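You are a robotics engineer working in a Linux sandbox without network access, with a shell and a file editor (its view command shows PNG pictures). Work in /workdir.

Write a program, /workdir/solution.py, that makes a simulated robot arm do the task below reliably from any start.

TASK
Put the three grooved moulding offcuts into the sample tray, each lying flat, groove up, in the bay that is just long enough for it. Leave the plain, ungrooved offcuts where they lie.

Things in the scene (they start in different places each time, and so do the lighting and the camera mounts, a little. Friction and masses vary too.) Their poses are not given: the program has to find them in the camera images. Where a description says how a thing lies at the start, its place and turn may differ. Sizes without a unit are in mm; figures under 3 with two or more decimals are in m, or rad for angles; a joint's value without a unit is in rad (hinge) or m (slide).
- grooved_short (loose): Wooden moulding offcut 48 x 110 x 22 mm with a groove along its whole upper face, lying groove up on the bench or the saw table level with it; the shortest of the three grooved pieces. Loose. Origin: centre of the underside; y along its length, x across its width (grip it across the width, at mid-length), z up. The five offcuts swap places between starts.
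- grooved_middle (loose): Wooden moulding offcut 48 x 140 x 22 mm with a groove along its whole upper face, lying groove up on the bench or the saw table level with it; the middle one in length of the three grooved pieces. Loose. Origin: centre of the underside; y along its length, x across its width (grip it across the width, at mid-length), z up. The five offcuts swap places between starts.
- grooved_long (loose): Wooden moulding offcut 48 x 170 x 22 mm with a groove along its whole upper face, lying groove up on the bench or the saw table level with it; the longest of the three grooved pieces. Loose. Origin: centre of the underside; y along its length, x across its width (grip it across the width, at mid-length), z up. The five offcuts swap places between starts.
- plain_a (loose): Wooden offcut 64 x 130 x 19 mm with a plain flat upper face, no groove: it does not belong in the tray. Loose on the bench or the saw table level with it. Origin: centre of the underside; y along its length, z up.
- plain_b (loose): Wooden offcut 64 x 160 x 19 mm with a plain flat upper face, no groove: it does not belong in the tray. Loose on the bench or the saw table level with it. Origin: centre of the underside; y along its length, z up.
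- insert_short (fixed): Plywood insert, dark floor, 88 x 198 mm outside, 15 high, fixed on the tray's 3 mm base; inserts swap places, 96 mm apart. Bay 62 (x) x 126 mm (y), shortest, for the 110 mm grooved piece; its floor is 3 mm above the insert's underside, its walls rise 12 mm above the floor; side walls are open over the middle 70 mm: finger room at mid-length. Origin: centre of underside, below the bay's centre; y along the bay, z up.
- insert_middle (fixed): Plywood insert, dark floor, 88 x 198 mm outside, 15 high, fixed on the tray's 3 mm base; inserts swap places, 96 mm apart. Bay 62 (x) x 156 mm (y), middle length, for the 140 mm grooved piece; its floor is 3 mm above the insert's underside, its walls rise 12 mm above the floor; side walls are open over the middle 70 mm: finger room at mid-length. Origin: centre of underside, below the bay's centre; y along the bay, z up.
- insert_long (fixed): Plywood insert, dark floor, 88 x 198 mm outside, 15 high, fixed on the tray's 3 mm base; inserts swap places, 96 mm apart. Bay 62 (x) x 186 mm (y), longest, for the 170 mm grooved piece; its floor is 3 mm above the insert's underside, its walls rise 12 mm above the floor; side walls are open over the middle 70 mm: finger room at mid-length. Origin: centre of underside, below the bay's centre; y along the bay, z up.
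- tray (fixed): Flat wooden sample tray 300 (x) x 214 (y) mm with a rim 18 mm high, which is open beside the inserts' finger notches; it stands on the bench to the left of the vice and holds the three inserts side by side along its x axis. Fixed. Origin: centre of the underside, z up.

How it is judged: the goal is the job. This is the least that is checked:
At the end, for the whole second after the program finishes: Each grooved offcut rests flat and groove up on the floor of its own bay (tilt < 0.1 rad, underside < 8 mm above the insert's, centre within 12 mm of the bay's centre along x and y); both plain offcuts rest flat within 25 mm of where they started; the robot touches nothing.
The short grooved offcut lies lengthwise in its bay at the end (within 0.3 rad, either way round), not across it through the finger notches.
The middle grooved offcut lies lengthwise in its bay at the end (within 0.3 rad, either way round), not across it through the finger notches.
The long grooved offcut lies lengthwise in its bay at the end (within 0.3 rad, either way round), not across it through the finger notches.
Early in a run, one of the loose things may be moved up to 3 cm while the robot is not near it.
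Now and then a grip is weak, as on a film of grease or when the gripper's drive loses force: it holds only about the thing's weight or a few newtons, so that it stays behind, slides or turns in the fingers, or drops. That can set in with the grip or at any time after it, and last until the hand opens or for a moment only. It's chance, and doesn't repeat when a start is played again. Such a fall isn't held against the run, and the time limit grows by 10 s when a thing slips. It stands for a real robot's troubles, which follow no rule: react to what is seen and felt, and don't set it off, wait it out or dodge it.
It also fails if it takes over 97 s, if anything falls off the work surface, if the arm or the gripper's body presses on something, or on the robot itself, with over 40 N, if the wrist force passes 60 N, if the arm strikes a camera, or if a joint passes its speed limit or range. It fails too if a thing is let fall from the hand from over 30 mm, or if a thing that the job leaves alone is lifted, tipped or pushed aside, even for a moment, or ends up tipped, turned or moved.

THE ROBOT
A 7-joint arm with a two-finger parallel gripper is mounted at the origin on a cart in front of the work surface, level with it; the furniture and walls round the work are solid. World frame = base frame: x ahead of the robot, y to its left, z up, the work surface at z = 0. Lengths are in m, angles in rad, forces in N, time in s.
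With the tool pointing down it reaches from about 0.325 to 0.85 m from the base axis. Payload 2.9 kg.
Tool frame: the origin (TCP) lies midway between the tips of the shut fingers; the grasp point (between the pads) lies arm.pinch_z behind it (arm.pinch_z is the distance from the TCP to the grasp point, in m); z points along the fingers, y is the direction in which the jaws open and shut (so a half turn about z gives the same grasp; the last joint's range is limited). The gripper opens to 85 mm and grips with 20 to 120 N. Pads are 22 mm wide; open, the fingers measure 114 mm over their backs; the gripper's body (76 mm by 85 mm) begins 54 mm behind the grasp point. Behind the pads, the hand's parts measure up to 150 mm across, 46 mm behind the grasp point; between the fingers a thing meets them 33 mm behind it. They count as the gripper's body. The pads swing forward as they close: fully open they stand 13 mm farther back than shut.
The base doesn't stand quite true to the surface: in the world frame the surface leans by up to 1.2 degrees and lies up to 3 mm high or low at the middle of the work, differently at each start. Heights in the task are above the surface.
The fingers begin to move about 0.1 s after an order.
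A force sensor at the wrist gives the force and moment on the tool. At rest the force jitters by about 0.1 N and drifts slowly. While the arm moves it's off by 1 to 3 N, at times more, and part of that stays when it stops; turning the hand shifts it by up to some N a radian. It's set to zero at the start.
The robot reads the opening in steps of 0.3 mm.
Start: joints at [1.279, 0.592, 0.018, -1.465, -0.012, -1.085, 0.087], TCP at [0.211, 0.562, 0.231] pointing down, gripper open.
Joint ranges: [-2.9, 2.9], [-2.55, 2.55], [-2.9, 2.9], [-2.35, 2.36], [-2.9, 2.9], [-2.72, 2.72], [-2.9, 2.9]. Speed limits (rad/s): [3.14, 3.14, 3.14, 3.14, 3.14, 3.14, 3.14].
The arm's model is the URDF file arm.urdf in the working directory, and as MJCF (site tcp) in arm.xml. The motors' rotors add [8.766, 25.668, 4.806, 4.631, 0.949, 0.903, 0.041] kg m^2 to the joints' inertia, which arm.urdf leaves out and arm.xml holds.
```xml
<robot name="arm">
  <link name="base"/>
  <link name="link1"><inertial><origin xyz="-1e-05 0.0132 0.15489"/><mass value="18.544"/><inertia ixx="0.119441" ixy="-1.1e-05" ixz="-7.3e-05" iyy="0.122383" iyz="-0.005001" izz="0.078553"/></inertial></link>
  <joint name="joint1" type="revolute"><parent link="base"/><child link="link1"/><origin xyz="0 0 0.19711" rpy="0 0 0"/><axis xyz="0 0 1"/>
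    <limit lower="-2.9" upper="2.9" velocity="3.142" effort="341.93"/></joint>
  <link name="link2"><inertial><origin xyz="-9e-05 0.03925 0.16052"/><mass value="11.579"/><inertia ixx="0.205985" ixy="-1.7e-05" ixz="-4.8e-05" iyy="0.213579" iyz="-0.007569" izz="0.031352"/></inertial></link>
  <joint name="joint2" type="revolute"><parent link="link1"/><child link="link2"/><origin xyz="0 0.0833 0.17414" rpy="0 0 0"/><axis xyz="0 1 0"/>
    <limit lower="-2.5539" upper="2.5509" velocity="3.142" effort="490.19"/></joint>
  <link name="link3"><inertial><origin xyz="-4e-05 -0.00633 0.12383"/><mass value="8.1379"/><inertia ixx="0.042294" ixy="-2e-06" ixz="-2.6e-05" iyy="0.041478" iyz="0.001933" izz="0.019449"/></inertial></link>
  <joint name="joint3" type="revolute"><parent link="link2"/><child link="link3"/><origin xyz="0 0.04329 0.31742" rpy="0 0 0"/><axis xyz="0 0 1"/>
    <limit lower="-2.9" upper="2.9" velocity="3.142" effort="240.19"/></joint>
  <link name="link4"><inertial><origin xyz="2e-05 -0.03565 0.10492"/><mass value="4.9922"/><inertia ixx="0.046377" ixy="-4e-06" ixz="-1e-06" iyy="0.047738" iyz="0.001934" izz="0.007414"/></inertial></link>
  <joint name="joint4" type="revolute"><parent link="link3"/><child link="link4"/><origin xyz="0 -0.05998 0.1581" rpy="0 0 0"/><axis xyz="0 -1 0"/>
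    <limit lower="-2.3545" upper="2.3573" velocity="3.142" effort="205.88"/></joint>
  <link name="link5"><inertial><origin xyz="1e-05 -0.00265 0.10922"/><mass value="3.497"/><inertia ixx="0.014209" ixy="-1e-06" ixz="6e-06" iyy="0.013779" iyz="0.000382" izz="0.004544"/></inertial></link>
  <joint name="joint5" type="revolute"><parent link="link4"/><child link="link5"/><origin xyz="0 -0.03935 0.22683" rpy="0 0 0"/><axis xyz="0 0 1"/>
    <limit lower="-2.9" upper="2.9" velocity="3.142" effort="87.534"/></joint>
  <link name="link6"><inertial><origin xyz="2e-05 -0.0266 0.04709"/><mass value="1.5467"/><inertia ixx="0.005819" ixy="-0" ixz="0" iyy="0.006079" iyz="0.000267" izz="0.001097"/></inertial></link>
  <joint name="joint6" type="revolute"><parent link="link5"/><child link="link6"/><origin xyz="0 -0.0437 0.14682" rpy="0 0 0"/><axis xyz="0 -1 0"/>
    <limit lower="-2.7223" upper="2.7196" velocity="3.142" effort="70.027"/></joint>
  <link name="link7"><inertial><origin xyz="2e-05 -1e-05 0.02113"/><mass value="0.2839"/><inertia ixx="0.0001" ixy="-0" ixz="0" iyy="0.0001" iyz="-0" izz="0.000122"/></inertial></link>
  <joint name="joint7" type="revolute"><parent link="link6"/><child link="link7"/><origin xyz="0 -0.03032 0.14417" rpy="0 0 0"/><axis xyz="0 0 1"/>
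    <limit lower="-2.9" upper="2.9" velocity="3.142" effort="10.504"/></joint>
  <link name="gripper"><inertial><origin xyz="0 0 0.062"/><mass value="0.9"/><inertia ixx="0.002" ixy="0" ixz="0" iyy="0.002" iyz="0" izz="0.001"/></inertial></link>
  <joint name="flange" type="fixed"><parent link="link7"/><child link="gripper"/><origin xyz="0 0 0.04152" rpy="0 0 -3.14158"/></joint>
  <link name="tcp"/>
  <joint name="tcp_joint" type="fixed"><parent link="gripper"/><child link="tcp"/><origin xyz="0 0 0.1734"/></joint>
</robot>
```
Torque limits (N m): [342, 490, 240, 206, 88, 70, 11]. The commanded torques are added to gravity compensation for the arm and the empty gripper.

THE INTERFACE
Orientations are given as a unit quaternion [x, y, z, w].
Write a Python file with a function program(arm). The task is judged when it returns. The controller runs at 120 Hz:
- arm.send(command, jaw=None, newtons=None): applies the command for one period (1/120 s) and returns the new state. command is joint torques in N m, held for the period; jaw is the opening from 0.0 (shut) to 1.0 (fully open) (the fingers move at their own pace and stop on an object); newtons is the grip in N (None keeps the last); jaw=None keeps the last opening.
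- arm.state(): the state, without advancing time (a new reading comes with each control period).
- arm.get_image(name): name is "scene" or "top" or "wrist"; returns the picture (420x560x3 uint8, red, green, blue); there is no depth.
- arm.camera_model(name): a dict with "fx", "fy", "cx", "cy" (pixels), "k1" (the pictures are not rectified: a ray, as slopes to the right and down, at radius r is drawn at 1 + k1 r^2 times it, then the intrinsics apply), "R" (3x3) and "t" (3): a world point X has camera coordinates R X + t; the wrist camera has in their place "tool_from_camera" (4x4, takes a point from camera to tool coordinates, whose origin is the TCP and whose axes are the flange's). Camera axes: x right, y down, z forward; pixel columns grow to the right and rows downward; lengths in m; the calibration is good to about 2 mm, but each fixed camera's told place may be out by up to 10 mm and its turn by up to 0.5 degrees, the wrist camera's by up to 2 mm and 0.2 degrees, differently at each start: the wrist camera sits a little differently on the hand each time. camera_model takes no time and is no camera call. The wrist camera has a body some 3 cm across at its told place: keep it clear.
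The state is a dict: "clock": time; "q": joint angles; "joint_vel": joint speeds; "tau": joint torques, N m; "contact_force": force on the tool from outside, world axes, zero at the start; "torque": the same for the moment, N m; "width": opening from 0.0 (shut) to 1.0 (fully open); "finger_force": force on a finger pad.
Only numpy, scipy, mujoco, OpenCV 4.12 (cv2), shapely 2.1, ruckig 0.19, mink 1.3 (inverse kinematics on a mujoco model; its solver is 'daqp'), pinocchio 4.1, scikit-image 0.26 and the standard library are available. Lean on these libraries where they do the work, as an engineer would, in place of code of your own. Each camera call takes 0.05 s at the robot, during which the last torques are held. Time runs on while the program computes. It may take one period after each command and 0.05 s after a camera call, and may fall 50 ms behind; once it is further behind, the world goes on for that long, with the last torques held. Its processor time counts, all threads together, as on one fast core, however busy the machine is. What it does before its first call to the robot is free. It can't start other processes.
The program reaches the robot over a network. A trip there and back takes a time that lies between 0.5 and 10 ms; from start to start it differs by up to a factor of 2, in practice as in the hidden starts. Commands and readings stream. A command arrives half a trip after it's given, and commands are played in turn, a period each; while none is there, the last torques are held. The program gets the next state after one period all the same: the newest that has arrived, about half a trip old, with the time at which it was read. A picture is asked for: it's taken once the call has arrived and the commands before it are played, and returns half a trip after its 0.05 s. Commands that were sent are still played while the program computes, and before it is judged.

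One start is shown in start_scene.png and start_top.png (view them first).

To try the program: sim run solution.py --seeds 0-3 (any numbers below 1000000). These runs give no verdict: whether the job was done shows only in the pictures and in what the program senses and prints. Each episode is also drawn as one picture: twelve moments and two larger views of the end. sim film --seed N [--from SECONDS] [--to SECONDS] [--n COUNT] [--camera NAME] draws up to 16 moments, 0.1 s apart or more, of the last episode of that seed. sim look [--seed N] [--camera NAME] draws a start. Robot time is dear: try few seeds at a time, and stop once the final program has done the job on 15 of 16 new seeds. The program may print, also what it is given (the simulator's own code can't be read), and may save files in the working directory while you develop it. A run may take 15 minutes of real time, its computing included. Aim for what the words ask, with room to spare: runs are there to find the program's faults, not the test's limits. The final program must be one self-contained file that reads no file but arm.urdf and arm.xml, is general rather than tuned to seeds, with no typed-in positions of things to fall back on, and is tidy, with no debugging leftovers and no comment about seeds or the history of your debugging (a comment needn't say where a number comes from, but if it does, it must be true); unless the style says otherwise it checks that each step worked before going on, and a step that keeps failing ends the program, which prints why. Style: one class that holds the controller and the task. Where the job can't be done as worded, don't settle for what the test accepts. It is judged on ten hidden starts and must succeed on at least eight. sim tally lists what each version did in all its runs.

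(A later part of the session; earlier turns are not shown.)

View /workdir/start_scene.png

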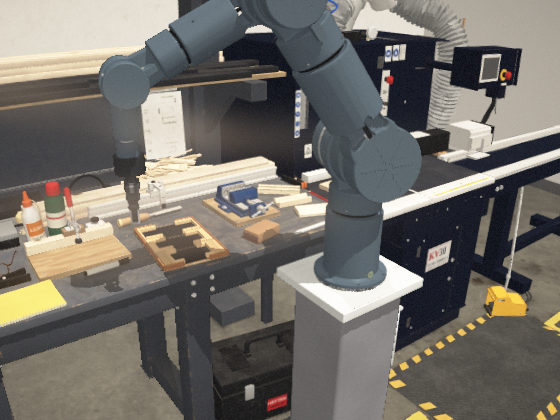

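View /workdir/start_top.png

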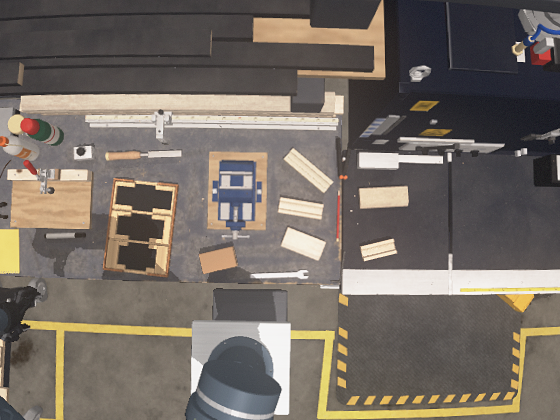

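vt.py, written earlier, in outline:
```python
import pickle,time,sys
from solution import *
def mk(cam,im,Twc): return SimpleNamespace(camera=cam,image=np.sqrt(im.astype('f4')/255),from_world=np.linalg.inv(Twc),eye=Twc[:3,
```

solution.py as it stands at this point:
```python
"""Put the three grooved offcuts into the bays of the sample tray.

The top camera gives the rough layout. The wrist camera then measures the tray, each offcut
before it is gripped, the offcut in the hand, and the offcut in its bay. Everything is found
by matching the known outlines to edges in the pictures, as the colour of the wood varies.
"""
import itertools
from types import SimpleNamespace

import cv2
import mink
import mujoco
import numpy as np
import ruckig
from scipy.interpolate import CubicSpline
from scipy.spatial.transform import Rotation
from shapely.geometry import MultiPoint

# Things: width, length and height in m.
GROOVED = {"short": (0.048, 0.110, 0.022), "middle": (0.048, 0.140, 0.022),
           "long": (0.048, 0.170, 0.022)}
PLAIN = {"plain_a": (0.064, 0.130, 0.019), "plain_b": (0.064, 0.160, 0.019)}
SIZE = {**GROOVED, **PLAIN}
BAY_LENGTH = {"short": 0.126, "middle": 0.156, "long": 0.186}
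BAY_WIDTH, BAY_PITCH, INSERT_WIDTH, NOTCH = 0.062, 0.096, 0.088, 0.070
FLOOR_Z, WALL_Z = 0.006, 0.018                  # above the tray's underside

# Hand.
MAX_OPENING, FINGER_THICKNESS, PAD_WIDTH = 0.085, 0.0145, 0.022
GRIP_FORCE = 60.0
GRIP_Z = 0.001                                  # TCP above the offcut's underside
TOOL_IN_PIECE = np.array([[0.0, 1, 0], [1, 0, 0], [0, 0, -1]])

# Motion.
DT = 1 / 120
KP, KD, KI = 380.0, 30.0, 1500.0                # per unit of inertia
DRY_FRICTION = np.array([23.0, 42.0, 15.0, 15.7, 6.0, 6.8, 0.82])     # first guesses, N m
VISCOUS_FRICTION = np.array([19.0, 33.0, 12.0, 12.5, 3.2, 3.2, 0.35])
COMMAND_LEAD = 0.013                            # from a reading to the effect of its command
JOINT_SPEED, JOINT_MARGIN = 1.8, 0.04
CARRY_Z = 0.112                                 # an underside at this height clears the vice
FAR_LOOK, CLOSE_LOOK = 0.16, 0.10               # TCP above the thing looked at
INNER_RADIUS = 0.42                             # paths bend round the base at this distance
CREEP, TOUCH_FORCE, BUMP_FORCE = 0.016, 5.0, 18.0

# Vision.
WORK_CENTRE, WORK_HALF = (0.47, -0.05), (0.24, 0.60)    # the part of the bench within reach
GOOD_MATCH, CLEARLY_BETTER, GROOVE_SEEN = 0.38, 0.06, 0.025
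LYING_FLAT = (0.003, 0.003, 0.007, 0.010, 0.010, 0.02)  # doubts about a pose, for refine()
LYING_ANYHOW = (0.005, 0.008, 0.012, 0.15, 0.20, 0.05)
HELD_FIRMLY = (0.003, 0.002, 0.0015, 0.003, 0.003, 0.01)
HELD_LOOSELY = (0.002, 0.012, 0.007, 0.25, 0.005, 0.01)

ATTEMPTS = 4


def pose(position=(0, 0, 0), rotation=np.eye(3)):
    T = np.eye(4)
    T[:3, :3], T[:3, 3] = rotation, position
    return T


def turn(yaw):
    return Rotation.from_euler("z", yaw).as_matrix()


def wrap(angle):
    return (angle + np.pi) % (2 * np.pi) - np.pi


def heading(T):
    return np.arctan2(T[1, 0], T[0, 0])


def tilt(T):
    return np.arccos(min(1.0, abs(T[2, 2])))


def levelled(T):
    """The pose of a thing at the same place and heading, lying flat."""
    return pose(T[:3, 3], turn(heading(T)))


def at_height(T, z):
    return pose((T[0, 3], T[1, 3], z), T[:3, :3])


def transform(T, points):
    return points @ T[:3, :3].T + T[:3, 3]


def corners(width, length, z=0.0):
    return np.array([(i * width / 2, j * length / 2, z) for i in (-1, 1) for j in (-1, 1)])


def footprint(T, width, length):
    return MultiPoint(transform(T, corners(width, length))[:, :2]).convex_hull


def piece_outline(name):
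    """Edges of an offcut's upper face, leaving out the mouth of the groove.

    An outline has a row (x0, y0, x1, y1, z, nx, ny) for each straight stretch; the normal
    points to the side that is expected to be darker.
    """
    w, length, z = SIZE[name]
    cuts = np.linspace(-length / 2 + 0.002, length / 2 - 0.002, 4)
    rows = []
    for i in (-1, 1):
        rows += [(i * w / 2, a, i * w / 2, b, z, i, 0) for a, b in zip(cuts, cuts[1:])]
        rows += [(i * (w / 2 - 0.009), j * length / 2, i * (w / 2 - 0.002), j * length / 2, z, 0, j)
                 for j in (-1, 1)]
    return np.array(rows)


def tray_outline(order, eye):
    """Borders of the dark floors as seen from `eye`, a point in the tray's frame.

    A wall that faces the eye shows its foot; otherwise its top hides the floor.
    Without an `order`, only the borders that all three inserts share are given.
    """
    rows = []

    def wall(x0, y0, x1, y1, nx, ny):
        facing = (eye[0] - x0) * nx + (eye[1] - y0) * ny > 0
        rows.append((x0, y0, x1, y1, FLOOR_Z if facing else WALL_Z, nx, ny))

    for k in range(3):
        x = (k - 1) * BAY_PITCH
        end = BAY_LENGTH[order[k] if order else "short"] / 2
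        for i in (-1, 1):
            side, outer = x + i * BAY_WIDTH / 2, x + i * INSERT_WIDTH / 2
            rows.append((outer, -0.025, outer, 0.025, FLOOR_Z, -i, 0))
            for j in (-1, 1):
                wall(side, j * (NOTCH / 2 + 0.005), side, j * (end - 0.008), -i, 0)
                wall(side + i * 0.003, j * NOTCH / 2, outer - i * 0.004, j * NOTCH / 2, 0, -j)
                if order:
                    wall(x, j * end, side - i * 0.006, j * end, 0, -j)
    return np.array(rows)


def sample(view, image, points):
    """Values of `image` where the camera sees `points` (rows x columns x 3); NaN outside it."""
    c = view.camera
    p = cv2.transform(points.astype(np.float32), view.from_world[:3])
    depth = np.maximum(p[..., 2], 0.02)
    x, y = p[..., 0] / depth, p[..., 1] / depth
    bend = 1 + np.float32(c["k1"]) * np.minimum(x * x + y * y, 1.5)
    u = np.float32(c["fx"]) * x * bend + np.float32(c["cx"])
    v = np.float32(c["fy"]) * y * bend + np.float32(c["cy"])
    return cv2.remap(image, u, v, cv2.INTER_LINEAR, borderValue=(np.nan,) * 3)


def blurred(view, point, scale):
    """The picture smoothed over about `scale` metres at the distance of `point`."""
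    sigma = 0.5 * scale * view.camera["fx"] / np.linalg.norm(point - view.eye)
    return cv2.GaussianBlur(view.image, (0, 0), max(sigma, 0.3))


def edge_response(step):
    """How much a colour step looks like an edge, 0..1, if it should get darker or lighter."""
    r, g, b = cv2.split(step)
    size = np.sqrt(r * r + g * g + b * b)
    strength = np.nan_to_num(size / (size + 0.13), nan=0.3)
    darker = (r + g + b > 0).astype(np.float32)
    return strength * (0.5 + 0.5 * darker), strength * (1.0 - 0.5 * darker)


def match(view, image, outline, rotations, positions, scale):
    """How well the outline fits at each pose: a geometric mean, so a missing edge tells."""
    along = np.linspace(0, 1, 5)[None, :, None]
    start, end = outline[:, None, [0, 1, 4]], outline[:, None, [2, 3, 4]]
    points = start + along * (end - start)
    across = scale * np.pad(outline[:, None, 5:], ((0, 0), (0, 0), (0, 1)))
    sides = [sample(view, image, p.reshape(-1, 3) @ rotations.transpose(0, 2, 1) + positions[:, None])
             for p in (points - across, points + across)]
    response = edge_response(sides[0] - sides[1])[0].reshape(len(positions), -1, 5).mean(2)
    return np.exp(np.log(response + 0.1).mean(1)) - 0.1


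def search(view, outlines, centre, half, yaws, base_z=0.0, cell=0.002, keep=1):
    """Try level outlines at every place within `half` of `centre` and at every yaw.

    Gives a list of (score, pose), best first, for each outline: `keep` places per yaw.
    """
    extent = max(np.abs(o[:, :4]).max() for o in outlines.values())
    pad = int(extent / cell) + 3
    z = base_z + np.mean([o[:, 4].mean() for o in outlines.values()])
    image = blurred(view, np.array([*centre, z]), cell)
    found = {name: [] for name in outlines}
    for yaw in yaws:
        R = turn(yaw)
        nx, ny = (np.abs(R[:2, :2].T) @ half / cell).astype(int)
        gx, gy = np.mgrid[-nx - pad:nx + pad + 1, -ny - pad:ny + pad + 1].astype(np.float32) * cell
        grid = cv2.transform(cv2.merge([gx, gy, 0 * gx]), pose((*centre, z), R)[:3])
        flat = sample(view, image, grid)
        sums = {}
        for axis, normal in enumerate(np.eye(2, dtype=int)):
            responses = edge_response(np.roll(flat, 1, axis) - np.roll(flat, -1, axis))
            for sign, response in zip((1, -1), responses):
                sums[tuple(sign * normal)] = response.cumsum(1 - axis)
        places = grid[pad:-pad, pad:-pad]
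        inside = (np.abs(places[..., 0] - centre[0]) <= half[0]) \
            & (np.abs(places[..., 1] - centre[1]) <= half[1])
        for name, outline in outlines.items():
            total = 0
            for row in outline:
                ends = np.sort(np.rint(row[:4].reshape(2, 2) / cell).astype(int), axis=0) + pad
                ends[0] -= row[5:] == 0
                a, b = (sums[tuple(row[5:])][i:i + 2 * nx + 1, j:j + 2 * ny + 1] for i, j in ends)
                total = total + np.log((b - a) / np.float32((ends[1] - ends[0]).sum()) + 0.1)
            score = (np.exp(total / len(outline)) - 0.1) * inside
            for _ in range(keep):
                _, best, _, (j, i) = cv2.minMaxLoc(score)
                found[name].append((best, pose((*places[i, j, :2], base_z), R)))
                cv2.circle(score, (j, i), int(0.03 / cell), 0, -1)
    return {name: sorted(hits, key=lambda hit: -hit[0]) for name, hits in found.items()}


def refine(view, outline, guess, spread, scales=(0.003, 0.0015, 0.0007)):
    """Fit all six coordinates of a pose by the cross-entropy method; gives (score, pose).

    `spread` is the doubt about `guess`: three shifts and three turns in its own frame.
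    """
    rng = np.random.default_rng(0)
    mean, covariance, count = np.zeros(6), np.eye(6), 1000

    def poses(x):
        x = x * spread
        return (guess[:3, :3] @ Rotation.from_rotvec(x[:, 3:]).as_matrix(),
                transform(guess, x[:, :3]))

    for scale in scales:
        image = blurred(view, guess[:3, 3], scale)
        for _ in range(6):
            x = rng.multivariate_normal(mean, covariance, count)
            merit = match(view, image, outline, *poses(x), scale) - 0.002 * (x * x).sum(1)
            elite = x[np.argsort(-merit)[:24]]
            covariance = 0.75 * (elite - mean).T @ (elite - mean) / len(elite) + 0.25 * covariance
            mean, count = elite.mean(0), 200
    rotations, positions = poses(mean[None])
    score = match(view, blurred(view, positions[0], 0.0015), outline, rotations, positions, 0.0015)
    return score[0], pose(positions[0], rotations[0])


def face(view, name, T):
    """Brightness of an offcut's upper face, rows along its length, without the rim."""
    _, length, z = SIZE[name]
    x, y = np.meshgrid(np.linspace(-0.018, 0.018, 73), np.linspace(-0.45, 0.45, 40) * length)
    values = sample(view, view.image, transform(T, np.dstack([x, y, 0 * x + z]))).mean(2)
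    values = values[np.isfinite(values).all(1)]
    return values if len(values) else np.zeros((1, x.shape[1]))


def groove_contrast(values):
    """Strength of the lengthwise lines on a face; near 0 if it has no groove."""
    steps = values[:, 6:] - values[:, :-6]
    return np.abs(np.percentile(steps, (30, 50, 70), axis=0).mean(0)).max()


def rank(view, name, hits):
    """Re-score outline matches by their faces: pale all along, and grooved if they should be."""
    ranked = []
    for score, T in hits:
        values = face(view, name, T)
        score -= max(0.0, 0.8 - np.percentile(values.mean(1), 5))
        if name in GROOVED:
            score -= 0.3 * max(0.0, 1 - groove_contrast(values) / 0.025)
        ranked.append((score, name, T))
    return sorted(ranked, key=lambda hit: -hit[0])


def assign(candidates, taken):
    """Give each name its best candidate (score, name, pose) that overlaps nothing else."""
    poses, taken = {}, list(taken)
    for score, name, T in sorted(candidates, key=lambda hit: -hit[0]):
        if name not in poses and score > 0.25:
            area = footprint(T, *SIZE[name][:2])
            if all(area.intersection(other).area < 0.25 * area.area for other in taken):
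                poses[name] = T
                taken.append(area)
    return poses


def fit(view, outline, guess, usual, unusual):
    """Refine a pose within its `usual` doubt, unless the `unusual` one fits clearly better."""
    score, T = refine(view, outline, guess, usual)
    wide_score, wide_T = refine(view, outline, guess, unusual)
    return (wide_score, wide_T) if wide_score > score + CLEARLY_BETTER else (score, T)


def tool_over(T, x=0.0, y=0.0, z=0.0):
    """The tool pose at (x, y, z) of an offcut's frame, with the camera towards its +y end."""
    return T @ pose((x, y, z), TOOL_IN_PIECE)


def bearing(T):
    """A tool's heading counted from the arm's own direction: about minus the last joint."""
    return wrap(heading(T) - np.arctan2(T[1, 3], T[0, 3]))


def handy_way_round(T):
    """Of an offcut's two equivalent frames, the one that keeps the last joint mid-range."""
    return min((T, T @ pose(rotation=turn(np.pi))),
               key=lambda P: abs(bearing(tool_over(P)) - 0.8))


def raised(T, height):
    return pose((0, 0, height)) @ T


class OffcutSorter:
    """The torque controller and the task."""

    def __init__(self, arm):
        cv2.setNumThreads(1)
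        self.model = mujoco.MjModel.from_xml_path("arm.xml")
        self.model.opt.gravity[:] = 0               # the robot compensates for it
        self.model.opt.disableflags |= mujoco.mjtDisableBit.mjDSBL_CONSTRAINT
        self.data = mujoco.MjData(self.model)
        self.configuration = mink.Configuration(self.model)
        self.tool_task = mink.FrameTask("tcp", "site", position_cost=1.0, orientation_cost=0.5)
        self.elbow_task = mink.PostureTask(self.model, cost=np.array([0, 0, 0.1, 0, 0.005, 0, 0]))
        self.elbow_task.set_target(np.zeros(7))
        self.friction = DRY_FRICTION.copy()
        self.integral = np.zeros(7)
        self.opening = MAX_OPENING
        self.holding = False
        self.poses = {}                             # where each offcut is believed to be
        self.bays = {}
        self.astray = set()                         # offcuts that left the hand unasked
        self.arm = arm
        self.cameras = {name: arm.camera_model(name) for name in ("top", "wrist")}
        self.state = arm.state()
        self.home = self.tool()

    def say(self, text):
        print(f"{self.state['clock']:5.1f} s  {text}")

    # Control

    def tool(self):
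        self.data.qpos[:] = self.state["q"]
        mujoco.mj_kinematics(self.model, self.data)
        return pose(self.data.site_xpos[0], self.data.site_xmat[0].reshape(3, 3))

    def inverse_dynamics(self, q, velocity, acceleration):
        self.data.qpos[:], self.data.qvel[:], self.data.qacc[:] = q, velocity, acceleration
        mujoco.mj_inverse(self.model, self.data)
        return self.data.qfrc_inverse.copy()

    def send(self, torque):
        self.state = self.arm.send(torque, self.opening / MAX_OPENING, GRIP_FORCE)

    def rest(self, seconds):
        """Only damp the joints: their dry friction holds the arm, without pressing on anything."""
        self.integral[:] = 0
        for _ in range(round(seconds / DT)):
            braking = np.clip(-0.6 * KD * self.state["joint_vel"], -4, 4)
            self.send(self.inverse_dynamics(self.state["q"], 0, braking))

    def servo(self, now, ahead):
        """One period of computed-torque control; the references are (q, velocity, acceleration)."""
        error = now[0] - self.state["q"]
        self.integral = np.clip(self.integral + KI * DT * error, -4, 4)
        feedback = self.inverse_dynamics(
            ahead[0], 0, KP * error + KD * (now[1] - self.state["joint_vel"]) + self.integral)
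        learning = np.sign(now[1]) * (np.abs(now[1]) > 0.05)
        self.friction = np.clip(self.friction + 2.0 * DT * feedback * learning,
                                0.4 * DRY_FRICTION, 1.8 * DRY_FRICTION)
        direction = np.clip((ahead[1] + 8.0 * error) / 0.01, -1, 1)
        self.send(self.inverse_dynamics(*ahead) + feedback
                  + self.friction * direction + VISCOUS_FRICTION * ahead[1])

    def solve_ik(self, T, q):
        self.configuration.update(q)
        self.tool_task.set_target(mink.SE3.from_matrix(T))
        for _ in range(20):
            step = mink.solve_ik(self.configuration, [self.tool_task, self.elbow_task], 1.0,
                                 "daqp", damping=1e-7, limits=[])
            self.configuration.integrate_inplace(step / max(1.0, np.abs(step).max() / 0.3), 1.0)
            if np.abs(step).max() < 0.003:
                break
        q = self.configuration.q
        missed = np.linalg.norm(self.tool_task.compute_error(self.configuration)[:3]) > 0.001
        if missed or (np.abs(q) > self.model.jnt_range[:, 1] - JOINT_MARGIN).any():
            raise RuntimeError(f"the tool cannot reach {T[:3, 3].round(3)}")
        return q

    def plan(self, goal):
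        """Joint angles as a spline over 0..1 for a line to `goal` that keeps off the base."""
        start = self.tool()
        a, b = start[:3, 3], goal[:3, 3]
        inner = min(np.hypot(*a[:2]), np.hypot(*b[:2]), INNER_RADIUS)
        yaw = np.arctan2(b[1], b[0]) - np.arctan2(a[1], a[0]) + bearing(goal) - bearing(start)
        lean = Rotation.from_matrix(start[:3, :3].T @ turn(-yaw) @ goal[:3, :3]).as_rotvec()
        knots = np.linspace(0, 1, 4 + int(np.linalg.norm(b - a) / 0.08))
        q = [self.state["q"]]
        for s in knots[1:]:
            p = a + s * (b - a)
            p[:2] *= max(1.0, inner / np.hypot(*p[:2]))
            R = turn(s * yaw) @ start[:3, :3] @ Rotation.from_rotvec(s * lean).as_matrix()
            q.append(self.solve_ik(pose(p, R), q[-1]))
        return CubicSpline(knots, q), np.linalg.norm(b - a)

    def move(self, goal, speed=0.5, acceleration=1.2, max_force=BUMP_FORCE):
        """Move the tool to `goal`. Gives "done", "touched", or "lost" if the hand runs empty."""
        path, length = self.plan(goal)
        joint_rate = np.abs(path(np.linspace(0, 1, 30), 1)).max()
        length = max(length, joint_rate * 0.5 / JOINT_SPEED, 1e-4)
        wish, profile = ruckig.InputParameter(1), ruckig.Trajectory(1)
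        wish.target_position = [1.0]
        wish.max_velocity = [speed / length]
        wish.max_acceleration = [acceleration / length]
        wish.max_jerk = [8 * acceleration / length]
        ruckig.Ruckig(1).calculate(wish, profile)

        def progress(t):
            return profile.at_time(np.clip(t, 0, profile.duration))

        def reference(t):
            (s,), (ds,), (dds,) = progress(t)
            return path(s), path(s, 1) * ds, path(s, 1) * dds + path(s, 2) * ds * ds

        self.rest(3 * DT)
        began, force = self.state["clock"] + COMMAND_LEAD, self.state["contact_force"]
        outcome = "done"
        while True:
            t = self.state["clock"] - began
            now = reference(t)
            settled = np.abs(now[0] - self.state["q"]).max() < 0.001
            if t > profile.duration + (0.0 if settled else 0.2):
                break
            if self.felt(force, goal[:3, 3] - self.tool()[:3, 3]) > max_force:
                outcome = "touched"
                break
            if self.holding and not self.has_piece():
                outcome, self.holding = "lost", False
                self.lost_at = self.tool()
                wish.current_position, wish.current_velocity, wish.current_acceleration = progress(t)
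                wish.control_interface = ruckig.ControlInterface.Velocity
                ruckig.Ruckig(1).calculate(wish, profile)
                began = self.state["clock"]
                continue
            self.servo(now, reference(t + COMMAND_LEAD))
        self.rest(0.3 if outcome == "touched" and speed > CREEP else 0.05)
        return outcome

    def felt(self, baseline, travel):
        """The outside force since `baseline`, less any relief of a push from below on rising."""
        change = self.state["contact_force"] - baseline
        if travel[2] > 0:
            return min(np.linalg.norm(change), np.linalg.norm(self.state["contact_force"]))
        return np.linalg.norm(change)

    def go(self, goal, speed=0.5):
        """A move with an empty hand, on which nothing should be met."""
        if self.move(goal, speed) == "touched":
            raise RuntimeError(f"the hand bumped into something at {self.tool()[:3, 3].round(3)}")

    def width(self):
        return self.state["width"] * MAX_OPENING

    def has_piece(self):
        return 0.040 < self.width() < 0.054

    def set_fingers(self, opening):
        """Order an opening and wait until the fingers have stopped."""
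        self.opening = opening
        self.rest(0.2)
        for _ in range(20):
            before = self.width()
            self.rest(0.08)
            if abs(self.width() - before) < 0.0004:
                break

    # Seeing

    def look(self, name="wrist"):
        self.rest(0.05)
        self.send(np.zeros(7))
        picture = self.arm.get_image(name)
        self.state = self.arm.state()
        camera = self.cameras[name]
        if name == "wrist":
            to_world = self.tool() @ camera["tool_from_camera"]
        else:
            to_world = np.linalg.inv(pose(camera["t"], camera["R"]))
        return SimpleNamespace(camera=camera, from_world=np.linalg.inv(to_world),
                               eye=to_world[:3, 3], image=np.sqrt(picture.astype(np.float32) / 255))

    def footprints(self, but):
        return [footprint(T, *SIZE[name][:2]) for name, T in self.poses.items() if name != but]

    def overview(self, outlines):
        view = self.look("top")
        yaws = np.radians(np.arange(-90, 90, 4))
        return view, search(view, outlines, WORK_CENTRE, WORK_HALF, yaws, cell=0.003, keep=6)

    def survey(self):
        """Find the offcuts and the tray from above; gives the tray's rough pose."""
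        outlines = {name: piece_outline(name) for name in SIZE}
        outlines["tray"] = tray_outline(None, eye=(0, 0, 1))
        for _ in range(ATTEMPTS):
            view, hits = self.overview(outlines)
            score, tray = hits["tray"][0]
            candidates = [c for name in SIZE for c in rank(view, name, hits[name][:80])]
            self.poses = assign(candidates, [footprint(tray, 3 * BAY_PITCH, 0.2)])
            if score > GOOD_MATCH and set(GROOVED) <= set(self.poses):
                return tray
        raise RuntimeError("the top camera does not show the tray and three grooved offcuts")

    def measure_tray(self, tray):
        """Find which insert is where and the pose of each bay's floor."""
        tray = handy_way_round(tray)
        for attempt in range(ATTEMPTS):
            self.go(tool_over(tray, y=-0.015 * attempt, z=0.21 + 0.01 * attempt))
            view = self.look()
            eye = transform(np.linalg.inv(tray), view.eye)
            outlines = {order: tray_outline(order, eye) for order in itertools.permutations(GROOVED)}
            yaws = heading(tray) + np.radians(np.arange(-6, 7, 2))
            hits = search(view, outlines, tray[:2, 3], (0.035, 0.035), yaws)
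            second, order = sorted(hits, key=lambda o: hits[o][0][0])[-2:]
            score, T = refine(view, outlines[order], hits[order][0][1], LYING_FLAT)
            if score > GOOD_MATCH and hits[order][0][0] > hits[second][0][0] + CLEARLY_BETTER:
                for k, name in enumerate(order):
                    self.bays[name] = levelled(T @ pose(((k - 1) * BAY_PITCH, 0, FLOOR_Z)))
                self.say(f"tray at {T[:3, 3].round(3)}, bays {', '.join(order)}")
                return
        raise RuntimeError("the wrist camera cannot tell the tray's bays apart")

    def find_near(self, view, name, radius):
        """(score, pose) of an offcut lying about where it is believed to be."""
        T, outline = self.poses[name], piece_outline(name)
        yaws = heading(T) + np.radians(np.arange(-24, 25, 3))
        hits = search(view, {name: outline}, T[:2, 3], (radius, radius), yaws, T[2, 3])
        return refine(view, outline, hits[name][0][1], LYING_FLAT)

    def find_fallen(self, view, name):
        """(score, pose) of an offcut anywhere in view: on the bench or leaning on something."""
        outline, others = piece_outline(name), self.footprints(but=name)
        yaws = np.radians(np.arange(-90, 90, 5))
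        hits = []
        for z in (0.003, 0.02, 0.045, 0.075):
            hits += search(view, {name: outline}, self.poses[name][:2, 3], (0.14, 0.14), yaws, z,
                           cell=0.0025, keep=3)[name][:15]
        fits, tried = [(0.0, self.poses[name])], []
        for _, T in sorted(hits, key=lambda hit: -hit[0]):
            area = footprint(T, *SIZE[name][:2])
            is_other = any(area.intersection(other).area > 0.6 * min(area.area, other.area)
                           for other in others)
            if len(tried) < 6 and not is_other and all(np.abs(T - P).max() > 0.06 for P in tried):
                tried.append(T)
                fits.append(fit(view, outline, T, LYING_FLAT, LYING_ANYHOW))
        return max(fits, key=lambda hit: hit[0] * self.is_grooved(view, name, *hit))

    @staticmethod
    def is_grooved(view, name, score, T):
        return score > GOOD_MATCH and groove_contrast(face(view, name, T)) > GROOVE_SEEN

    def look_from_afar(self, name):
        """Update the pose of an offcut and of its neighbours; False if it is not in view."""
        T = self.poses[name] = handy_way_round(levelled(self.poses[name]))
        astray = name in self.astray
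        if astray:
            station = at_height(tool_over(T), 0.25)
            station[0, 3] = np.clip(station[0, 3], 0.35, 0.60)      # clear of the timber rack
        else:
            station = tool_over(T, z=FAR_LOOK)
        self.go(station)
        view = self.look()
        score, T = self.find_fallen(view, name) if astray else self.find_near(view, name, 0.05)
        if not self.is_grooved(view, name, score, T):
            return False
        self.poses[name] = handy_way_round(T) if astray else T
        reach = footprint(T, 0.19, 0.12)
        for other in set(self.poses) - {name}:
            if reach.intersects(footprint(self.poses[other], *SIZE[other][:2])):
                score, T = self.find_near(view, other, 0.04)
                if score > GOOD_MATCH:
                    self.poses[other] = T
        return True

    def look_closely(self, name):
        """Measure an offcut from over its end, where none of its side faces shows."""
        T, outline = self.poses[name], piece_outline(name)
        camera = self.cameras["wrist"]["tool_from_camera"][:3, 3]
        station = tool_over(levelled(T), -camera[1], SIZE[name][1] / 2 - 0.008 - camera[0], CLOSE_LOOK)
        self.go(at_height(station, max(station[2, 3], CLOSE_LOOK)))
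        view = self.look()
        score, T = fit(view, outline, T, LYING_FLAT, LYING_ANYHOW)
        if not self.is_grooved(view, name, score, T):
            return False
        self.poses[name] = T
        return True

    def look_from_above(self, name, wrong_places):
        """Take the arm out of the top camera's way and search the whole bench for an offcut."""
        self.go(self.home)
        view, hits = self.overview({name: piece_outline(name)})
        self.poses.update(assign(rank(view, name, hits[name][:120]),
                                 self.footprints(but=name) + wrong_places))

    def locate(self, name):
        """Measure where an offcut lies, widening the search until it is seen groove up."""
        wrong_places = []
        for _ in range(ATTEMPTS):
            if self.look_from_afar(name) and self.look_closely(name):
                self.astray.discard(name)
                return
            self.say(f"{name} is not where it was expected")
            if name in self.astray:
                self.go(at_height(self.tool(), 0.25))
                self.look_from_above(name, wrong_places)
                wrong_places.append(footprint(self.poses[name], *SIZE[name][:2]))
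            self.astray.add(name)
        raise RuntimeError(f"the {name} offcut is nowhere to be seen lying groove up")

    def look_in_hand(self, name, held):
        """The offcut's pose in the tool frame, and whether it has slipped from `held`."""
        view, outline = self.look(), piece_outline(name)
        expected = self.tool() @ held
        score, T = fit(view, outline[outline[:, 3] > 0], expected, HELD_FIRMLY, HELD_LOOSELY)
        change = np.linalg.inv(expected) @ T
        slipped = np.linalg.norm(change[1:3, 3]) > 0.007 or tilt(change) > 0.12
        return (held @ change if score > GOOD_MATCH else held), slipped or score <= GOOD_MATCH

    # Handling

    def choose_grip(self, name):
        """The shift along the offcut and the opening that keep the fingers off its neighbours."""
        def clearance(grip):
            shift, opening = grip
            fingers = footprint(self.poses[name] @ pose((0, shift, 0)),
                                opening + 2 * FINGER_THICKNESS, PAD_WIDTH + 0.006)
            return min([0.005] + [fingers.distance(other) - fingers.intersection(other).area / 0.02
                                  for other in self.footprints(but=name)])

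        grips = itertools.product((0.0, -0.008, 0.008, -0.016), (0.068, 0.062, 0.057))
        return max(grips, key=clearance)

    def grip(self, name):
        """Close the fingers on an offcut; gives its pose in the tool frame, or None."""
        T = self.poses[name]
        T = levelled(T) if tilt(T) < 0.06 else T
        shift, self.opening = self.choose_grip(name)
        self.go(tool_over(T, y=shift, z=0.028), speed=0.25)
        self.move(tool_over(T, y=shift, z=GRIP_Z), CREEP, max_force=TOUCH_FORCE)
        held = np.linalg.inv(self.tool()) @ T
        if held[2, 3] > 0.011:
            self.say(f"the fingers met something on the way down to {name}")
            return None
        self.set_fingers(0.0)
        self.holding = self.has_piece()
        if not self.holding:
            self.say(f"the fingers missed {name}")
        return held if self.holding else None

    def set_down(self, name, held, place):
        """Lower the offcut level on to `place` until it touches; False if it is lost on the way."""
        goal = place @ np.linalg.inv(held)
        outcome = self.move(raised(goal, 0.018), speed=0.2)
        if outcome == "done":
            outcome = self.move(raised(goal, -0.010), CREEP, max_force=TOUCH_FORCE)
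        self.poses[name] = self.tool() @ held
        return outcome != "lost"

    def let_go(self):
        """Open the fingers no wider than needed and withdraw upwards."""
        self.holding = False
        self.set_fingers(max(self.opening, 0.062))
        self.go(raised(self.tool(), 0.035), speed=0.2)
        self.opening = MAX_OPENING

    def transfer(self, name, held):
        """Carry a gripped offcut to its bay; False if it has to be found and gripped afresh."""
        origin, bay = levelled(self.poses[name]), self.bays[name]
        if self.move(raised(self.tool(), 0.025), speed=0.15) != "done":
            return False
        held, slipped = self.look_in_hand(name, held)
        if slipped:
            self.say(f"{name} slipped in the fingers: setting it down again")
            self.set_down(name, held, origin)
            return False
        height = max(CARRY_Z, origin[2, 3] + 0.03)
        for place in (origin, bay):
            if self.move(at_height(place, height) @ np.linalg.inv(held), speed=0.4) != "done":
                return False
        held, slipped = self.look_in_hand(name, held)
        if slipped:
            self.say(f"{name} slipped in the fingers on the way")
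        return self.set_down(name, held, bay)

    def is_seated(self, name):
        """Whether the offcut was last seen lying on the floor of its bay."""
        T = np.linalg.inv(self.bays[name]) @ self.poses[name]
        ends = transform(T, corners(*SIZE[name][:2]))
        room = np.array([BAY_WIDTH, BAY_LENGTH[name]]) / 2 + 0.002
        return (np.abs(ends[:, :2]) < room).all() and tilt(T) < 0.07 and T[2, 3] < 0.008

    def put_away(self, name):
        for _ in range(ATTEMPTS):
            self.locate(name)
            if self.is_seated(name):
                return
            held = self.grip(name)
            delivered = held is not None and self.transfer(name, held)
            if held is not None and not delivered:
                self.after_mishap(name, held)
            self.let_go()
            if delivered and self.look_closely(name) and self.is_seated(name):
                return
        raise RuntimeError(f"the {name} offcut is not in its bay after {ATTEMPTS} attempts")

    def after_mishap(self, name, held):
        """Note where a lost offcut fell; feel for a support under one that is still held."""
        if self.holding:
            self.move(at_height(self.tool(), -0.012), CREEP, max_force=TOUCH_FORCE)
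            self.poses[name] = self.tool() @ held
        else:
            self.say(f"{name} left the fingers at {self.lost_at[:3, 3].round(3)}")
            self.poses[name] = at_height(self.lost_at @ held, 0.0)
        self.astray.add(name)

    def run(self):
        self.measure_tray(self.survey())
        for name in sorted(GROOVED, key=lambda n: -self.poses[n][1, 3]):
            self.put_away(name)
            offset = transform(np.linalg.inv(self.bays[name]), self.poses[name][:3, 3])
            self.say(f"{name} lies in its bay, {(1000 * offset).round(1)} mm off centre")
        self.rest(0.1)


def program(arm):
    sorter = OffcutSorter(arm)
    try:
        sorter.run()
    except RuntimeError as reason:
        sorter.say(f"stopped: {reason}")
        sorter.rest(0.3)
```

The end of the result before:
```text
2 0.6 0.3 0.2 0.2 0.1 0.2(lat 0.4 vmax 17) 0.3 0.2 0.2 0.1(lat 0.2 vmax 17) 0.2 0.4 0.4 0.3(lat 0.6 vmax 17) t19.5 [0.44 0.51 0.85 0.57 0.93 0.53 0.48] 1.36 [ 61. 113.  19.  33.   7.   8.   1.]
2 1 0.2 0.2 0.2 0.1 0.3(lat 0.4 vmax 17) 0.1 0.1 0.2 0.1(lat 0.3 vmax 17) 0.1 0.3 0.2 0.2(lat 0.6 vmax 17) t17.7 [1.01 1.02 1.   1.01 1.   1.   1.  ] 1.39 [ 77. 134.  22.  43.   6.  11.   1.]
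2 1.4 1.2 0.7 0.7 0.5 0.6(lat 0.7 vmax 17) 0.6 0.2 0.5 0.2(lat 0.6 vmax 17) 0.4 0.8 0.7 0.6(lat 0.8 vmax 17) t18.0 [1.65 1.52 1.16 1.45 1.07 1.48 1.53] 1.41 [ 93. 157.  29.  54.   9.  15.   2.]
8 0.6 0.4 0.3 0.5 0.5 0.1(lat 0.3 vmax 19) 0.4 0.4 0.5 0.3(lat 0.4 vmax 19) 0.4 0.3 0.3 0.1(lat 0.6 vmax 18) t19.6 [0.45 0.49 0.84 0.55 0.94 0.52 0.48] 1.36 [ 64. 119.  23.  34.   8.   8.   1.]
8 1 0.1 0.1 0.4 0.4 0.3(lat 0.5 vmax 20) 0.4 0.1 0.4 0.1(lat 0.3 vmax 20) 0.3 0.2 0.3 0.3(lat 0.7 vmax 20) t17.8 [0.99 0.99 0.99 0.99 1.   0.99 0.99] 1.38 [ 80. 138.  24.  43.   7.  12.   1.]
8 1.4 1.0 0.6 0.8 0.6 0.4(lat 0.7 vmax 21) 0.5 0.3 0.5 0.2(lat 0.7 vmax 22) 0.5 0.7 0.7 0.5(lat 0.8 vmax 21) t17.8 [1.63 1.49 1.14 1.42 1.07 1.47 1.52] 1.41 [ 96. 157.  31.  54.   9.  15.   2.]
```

```bash
cd /workdir; python3 - <<'E'
s=open('solution.py').read()
a=s.index('    def set_down(');b=s.index('    def let_go(')
s=s[:a]+'''    def set_down(self, held, place):
        """Lower the offcut level on to `place` until it touches."""
        goal = place @ np.linalg.inv(held)
        if self.move(raised(goal, 0.018), speed=0.2) == "done":
            self.move(raised(goal, -0.010), CREEP, max_force=TOUCH_FORCE)

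    def carry(self, held, origin, bay):
        """Take the offcut up and across to above its bay, higher if it brushes against anything."""
        height = max(CARRY_Z, origin[2, 3] + 0.03)
        self.move(at_height(origin, height) @ np.linalg.inv(held), speed=0.4)
        for _ in range(3):
            goal = at_height(bay, height) @ np.linalg.inv(held)
            if not self.holding or self.move(goal, speed=0.4) != "touched":
                return
            height += 0.04
            self.move(raised(self.tool(), 0.04), speed=0.15)
        raise RuntimeError("the way to the tray is blocked")

'''+s[b:]
a=s.index('    def transfer(');b=s.index('    def is_seated(')
s=s[:a]+'''    def transfer(self, name, held):
        """Bring a gripped offcut to its bay; False if it was lost or had to be set down again."""
        origin, bay = levelled(self.poses[name]), self.bays[name]
        self.move(raised(self.tool(), 0.025), speed=0.15)
        held, slipped = self.look_in_hand(name, held)
        if self.holding and not slipped:
            self.carry(held, origin, bay)
            held, _ = self.look_in_hand(name, held)
        if self.holding:
            self.set_down(held, origin if slipped else bay)
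        self.poses[name] = self.tool() @ held
        if not self.holding:
            self.say(f"{name} left the fingers near {self.tool()[:3, 3].round(3)}")
            self.poses[name] = at_height(self.poses[name], 0.0)
            self.astray.add(name)
        return self.holding and not slipped

'''+s[b:]
a=s.index('            if held is not None and not delivered');b=s.index('            self.let_go()')
s=s[:a]+s[b:]
a=s.index('    def after_mishap');b=s.index('    def run(')
s=s[:a]+s[b:]
s=s.replace("                self.lost_at = self.tool()\n","")
s=s.replace('''        view, outline = self.look(), piece_outline(name)
        expected''','''        if not self.holding:
            return held, True
        view, outline = self.look(), piece_outline(name)
        expected''')
s=s.replace('''        slipped = np.linalg.norm(change[1:3, 3]) > 0.007 or tilt(change) > 0.12
        return (held @ change if score > GOOD_MATCH else held), slipped or score <= GOOD_MATCH
''','''        seen = score > GOOD_MATCH
        slipped = not seen or np.linalg.norm(change[1:3, 3]) > 0.007 or tilt(change) > 0.12
        if slipped:
            self.say(f"{name} has slipped in the fingers")
        return (held @ change if seen else held), slipped
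''')
open('solution.py','w').write(s)
E
cat > hook.py <<'E'

import pickle, time as _t
np.set_printoptions(precision=4,suppress=True,linewidth=200)
REC=dict(views=[],fits=[],log=[])
_refine=refine
def refine(view,outline,guess,spread,*a):
    sc,T=_refine(view,outline,guess,spread,*a)
    REC['fits'].append((view.k,outline,guess,spread,sc,T)); return sc,T
class Dev(OffcutSorter):
    def send(s,t):
        super().send(t); st=s.state
        REC['log'].append(np.r_[st['clock'],s.tool()[:3,3],st['contact_force'],st['width']*85,st['finger_force'],s.holding])
    def look(s,name='wrist'):
        v=super().look(name); v.k=len(REC['views']); v.t=s.state['clock']; v.tool=s.tool()
        REC['views'].append(v); return v
    def move(s,goal,speed=.5,*a,**k):
        o=super().move(goal,speed,*a,**k)
        if speed==CREEP or o!='done': s.say(f"   move v={speed} {o} err {(1e3*(s.tool()-goal)[:3,3]).round(1)} F {s.state['contact_force'].round(1)}")
        return o
    def look_closely(s,n):
        r=super().look_closely(n);T=s.poses[n]
        s.say(f"   close {n} {r} {T[:3,3]} tilt {tilt(T):.3f} scores {[round(float(f[4]),2) for f in REC['fits'][-2:]]} g {groove_contrast(face(REC['views'][-1],n,T)):.3f}");return r
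    def look_in_hand(s,n,h):
        r=super().look_in_hand(n,h);c=np.linalg.inv(h)@r[0]
        s.say(f"   hand {(1e3*c[:3,3]).round(1)} tilt {tilt(c):.3f} scores {[round(float(f[4]),2) for f in REC['fits'][-2:]]}");return r
    def choose_grip(s,n):
        r=super().choose_grip(n)
        if r!=(0,.068): s.say(f'   grip {r}')
        return r
def program(arm):
    s=Dev(arm)
    try: s.run()
    except RuntimeError as e: s.say(f'stopped: {e}'); s.rest(.3)
    finally:
        tag='%04d'%(int(s.cameras['top']['cx']*1e4)%10000); print('rec',tag,(s.friction/DRY_FRICTION).round(2))
        REC['views']=[dict(vars(v),image=(v.image**2*255+.5).astype('u1')) for v in REC['views']]
        pickle.dump(REC,open(f'd/r{tag}.pkl','wb'))
E
cat > show.py <<'E'
from vt import *
R=pickle.load(open(f'd/r{sys.argv[1]}.pkl','rb'));out=[]
ks=range(1,len(R['views'])) if len(sys.argv)<3 else eval(sys.argv[2])
for k in ks:
    v=SimpleNamespace(**R['views'][k]);o=v.image[...,::-1].copy();s=''
    for f in R['fits']:
        if f[0]==k: draw(o,v,f[1],f[5],(0,0,255) if f[3][3]<.1 else (255,0,0));s+=' %.2f'%f[4]
    cv2.putText(o,'%d t%.1f'%(k,v.t)+s,(5,15),0,.5,(0,255,0));out.append(o)
n=4 if len(out)>9 else 3
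out+=[out[0]*0]*(-len(out)%n)
cv2.imwrite('m.png',np.vstack([np.hstack(out[i:i+n]) for i in range(0,len(out),n)]))
E
cat solution.py hook.py > dev.py; sim run dev.py --seeds 6
```

```text
seed 6: ran (49.22 s, 2.62 s of it while the program computed)
  peaks (forces smoothed over 0.04 s; joint_speed as a share of its limit): {'wrist_N': 13.49, 'joint_speed': 0.43}
  printed:
      3.4 s  tray at [0.48  0.359 0.005], bays long, short, middle
      6.3 s     close short True [ 0.6066 -0.1933  0.0022] tilt 0.032 scores [0.31, 0.75] g 0.192
      8.9 s     move v=0.016 done err [ 0.4 -0.3  0.3] F [ 0.4 -0.5  0.5]
      9.9 s     hand [-0.4  0.3 -0.8] tilt 0.000 scores [0.79, 0.79]
     12.8 s     hand [-0.   0.  -1.3] tilt 0.001 scores [0.81, 0.82]
     14.9 s     move v=0.016 touched err [0.4 0.4 9.3] F [-2.7 -0.3  4.6]
     16.9 s     close short True [0.4802 0.3598 0.0129] tilt 0.004 scores [0.85, 0.85] g 0.203
     16.9 s  short lies in its bay, [0.5 0.3 1.9] mm off centre
     20.2 s     close long True [ 0.369  -0.4546  0.0036] tilt 0.012 scores [0.66, 0.67] g 0.133
     23.3 s     move v=0.016 done err [0.4 0.2 0.2] F [-0.5 -3.8  0.3]
     24.3 s     hand [-1.5  0.2 -2.3] tilt 0.000 scores [0.84, 0.84]
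     27.9 s     hand [ 0.  -0.3 -0.6] tilt 0.001 scores [0.77, 0.77]
     30.4 s     move v=0.016 touched err [0.5 0.5 8.1] F [-1.8 -1.   4. ]
     32.3 s     close long True [0.3847 0.3638 0.0125] tilt 0.008 scores [0.8, 0.8] g 0.182
     32.3 s  long lies in its bay, [0.9 0.7 0.4] mm off centre
     35.8 s     close middle True [ 0.5223 -0.4631  0.0039] tilt 0.006 scores [0.85, 0.85] g 0.188
     38.9 s     move v=0.016 done err [0.6 0.2 0.2] F [-0.4  0.5  0.1]
     40.0 s     hand [-0.2  0.7 -1.2] tilt 0.000 scores [0.85, 0.85]
     43.6 s     hand [-0.1 -0.8 -0.5] tilt 0.000 scores [0.8, 0.8]
     45.9 s     move v=0.016 touched err [ 0.1  0.7 10.6] F [-1.4 -0.1  0.5]
     47.8 s     close middle True [0.5757 0.3573 0.0115] tilt 0.006 scores [0.82, 0.82] g 0.191
     47.8 s  middle lies in its bay, [-0.   1.3  1.6] mm off centre
    rec 1459 [1.   1.07 0.98 1.03 1.   1.02 0.99]
seed 6 drawn, picture: /workdir/pics/film_3_6.png
1 run
```

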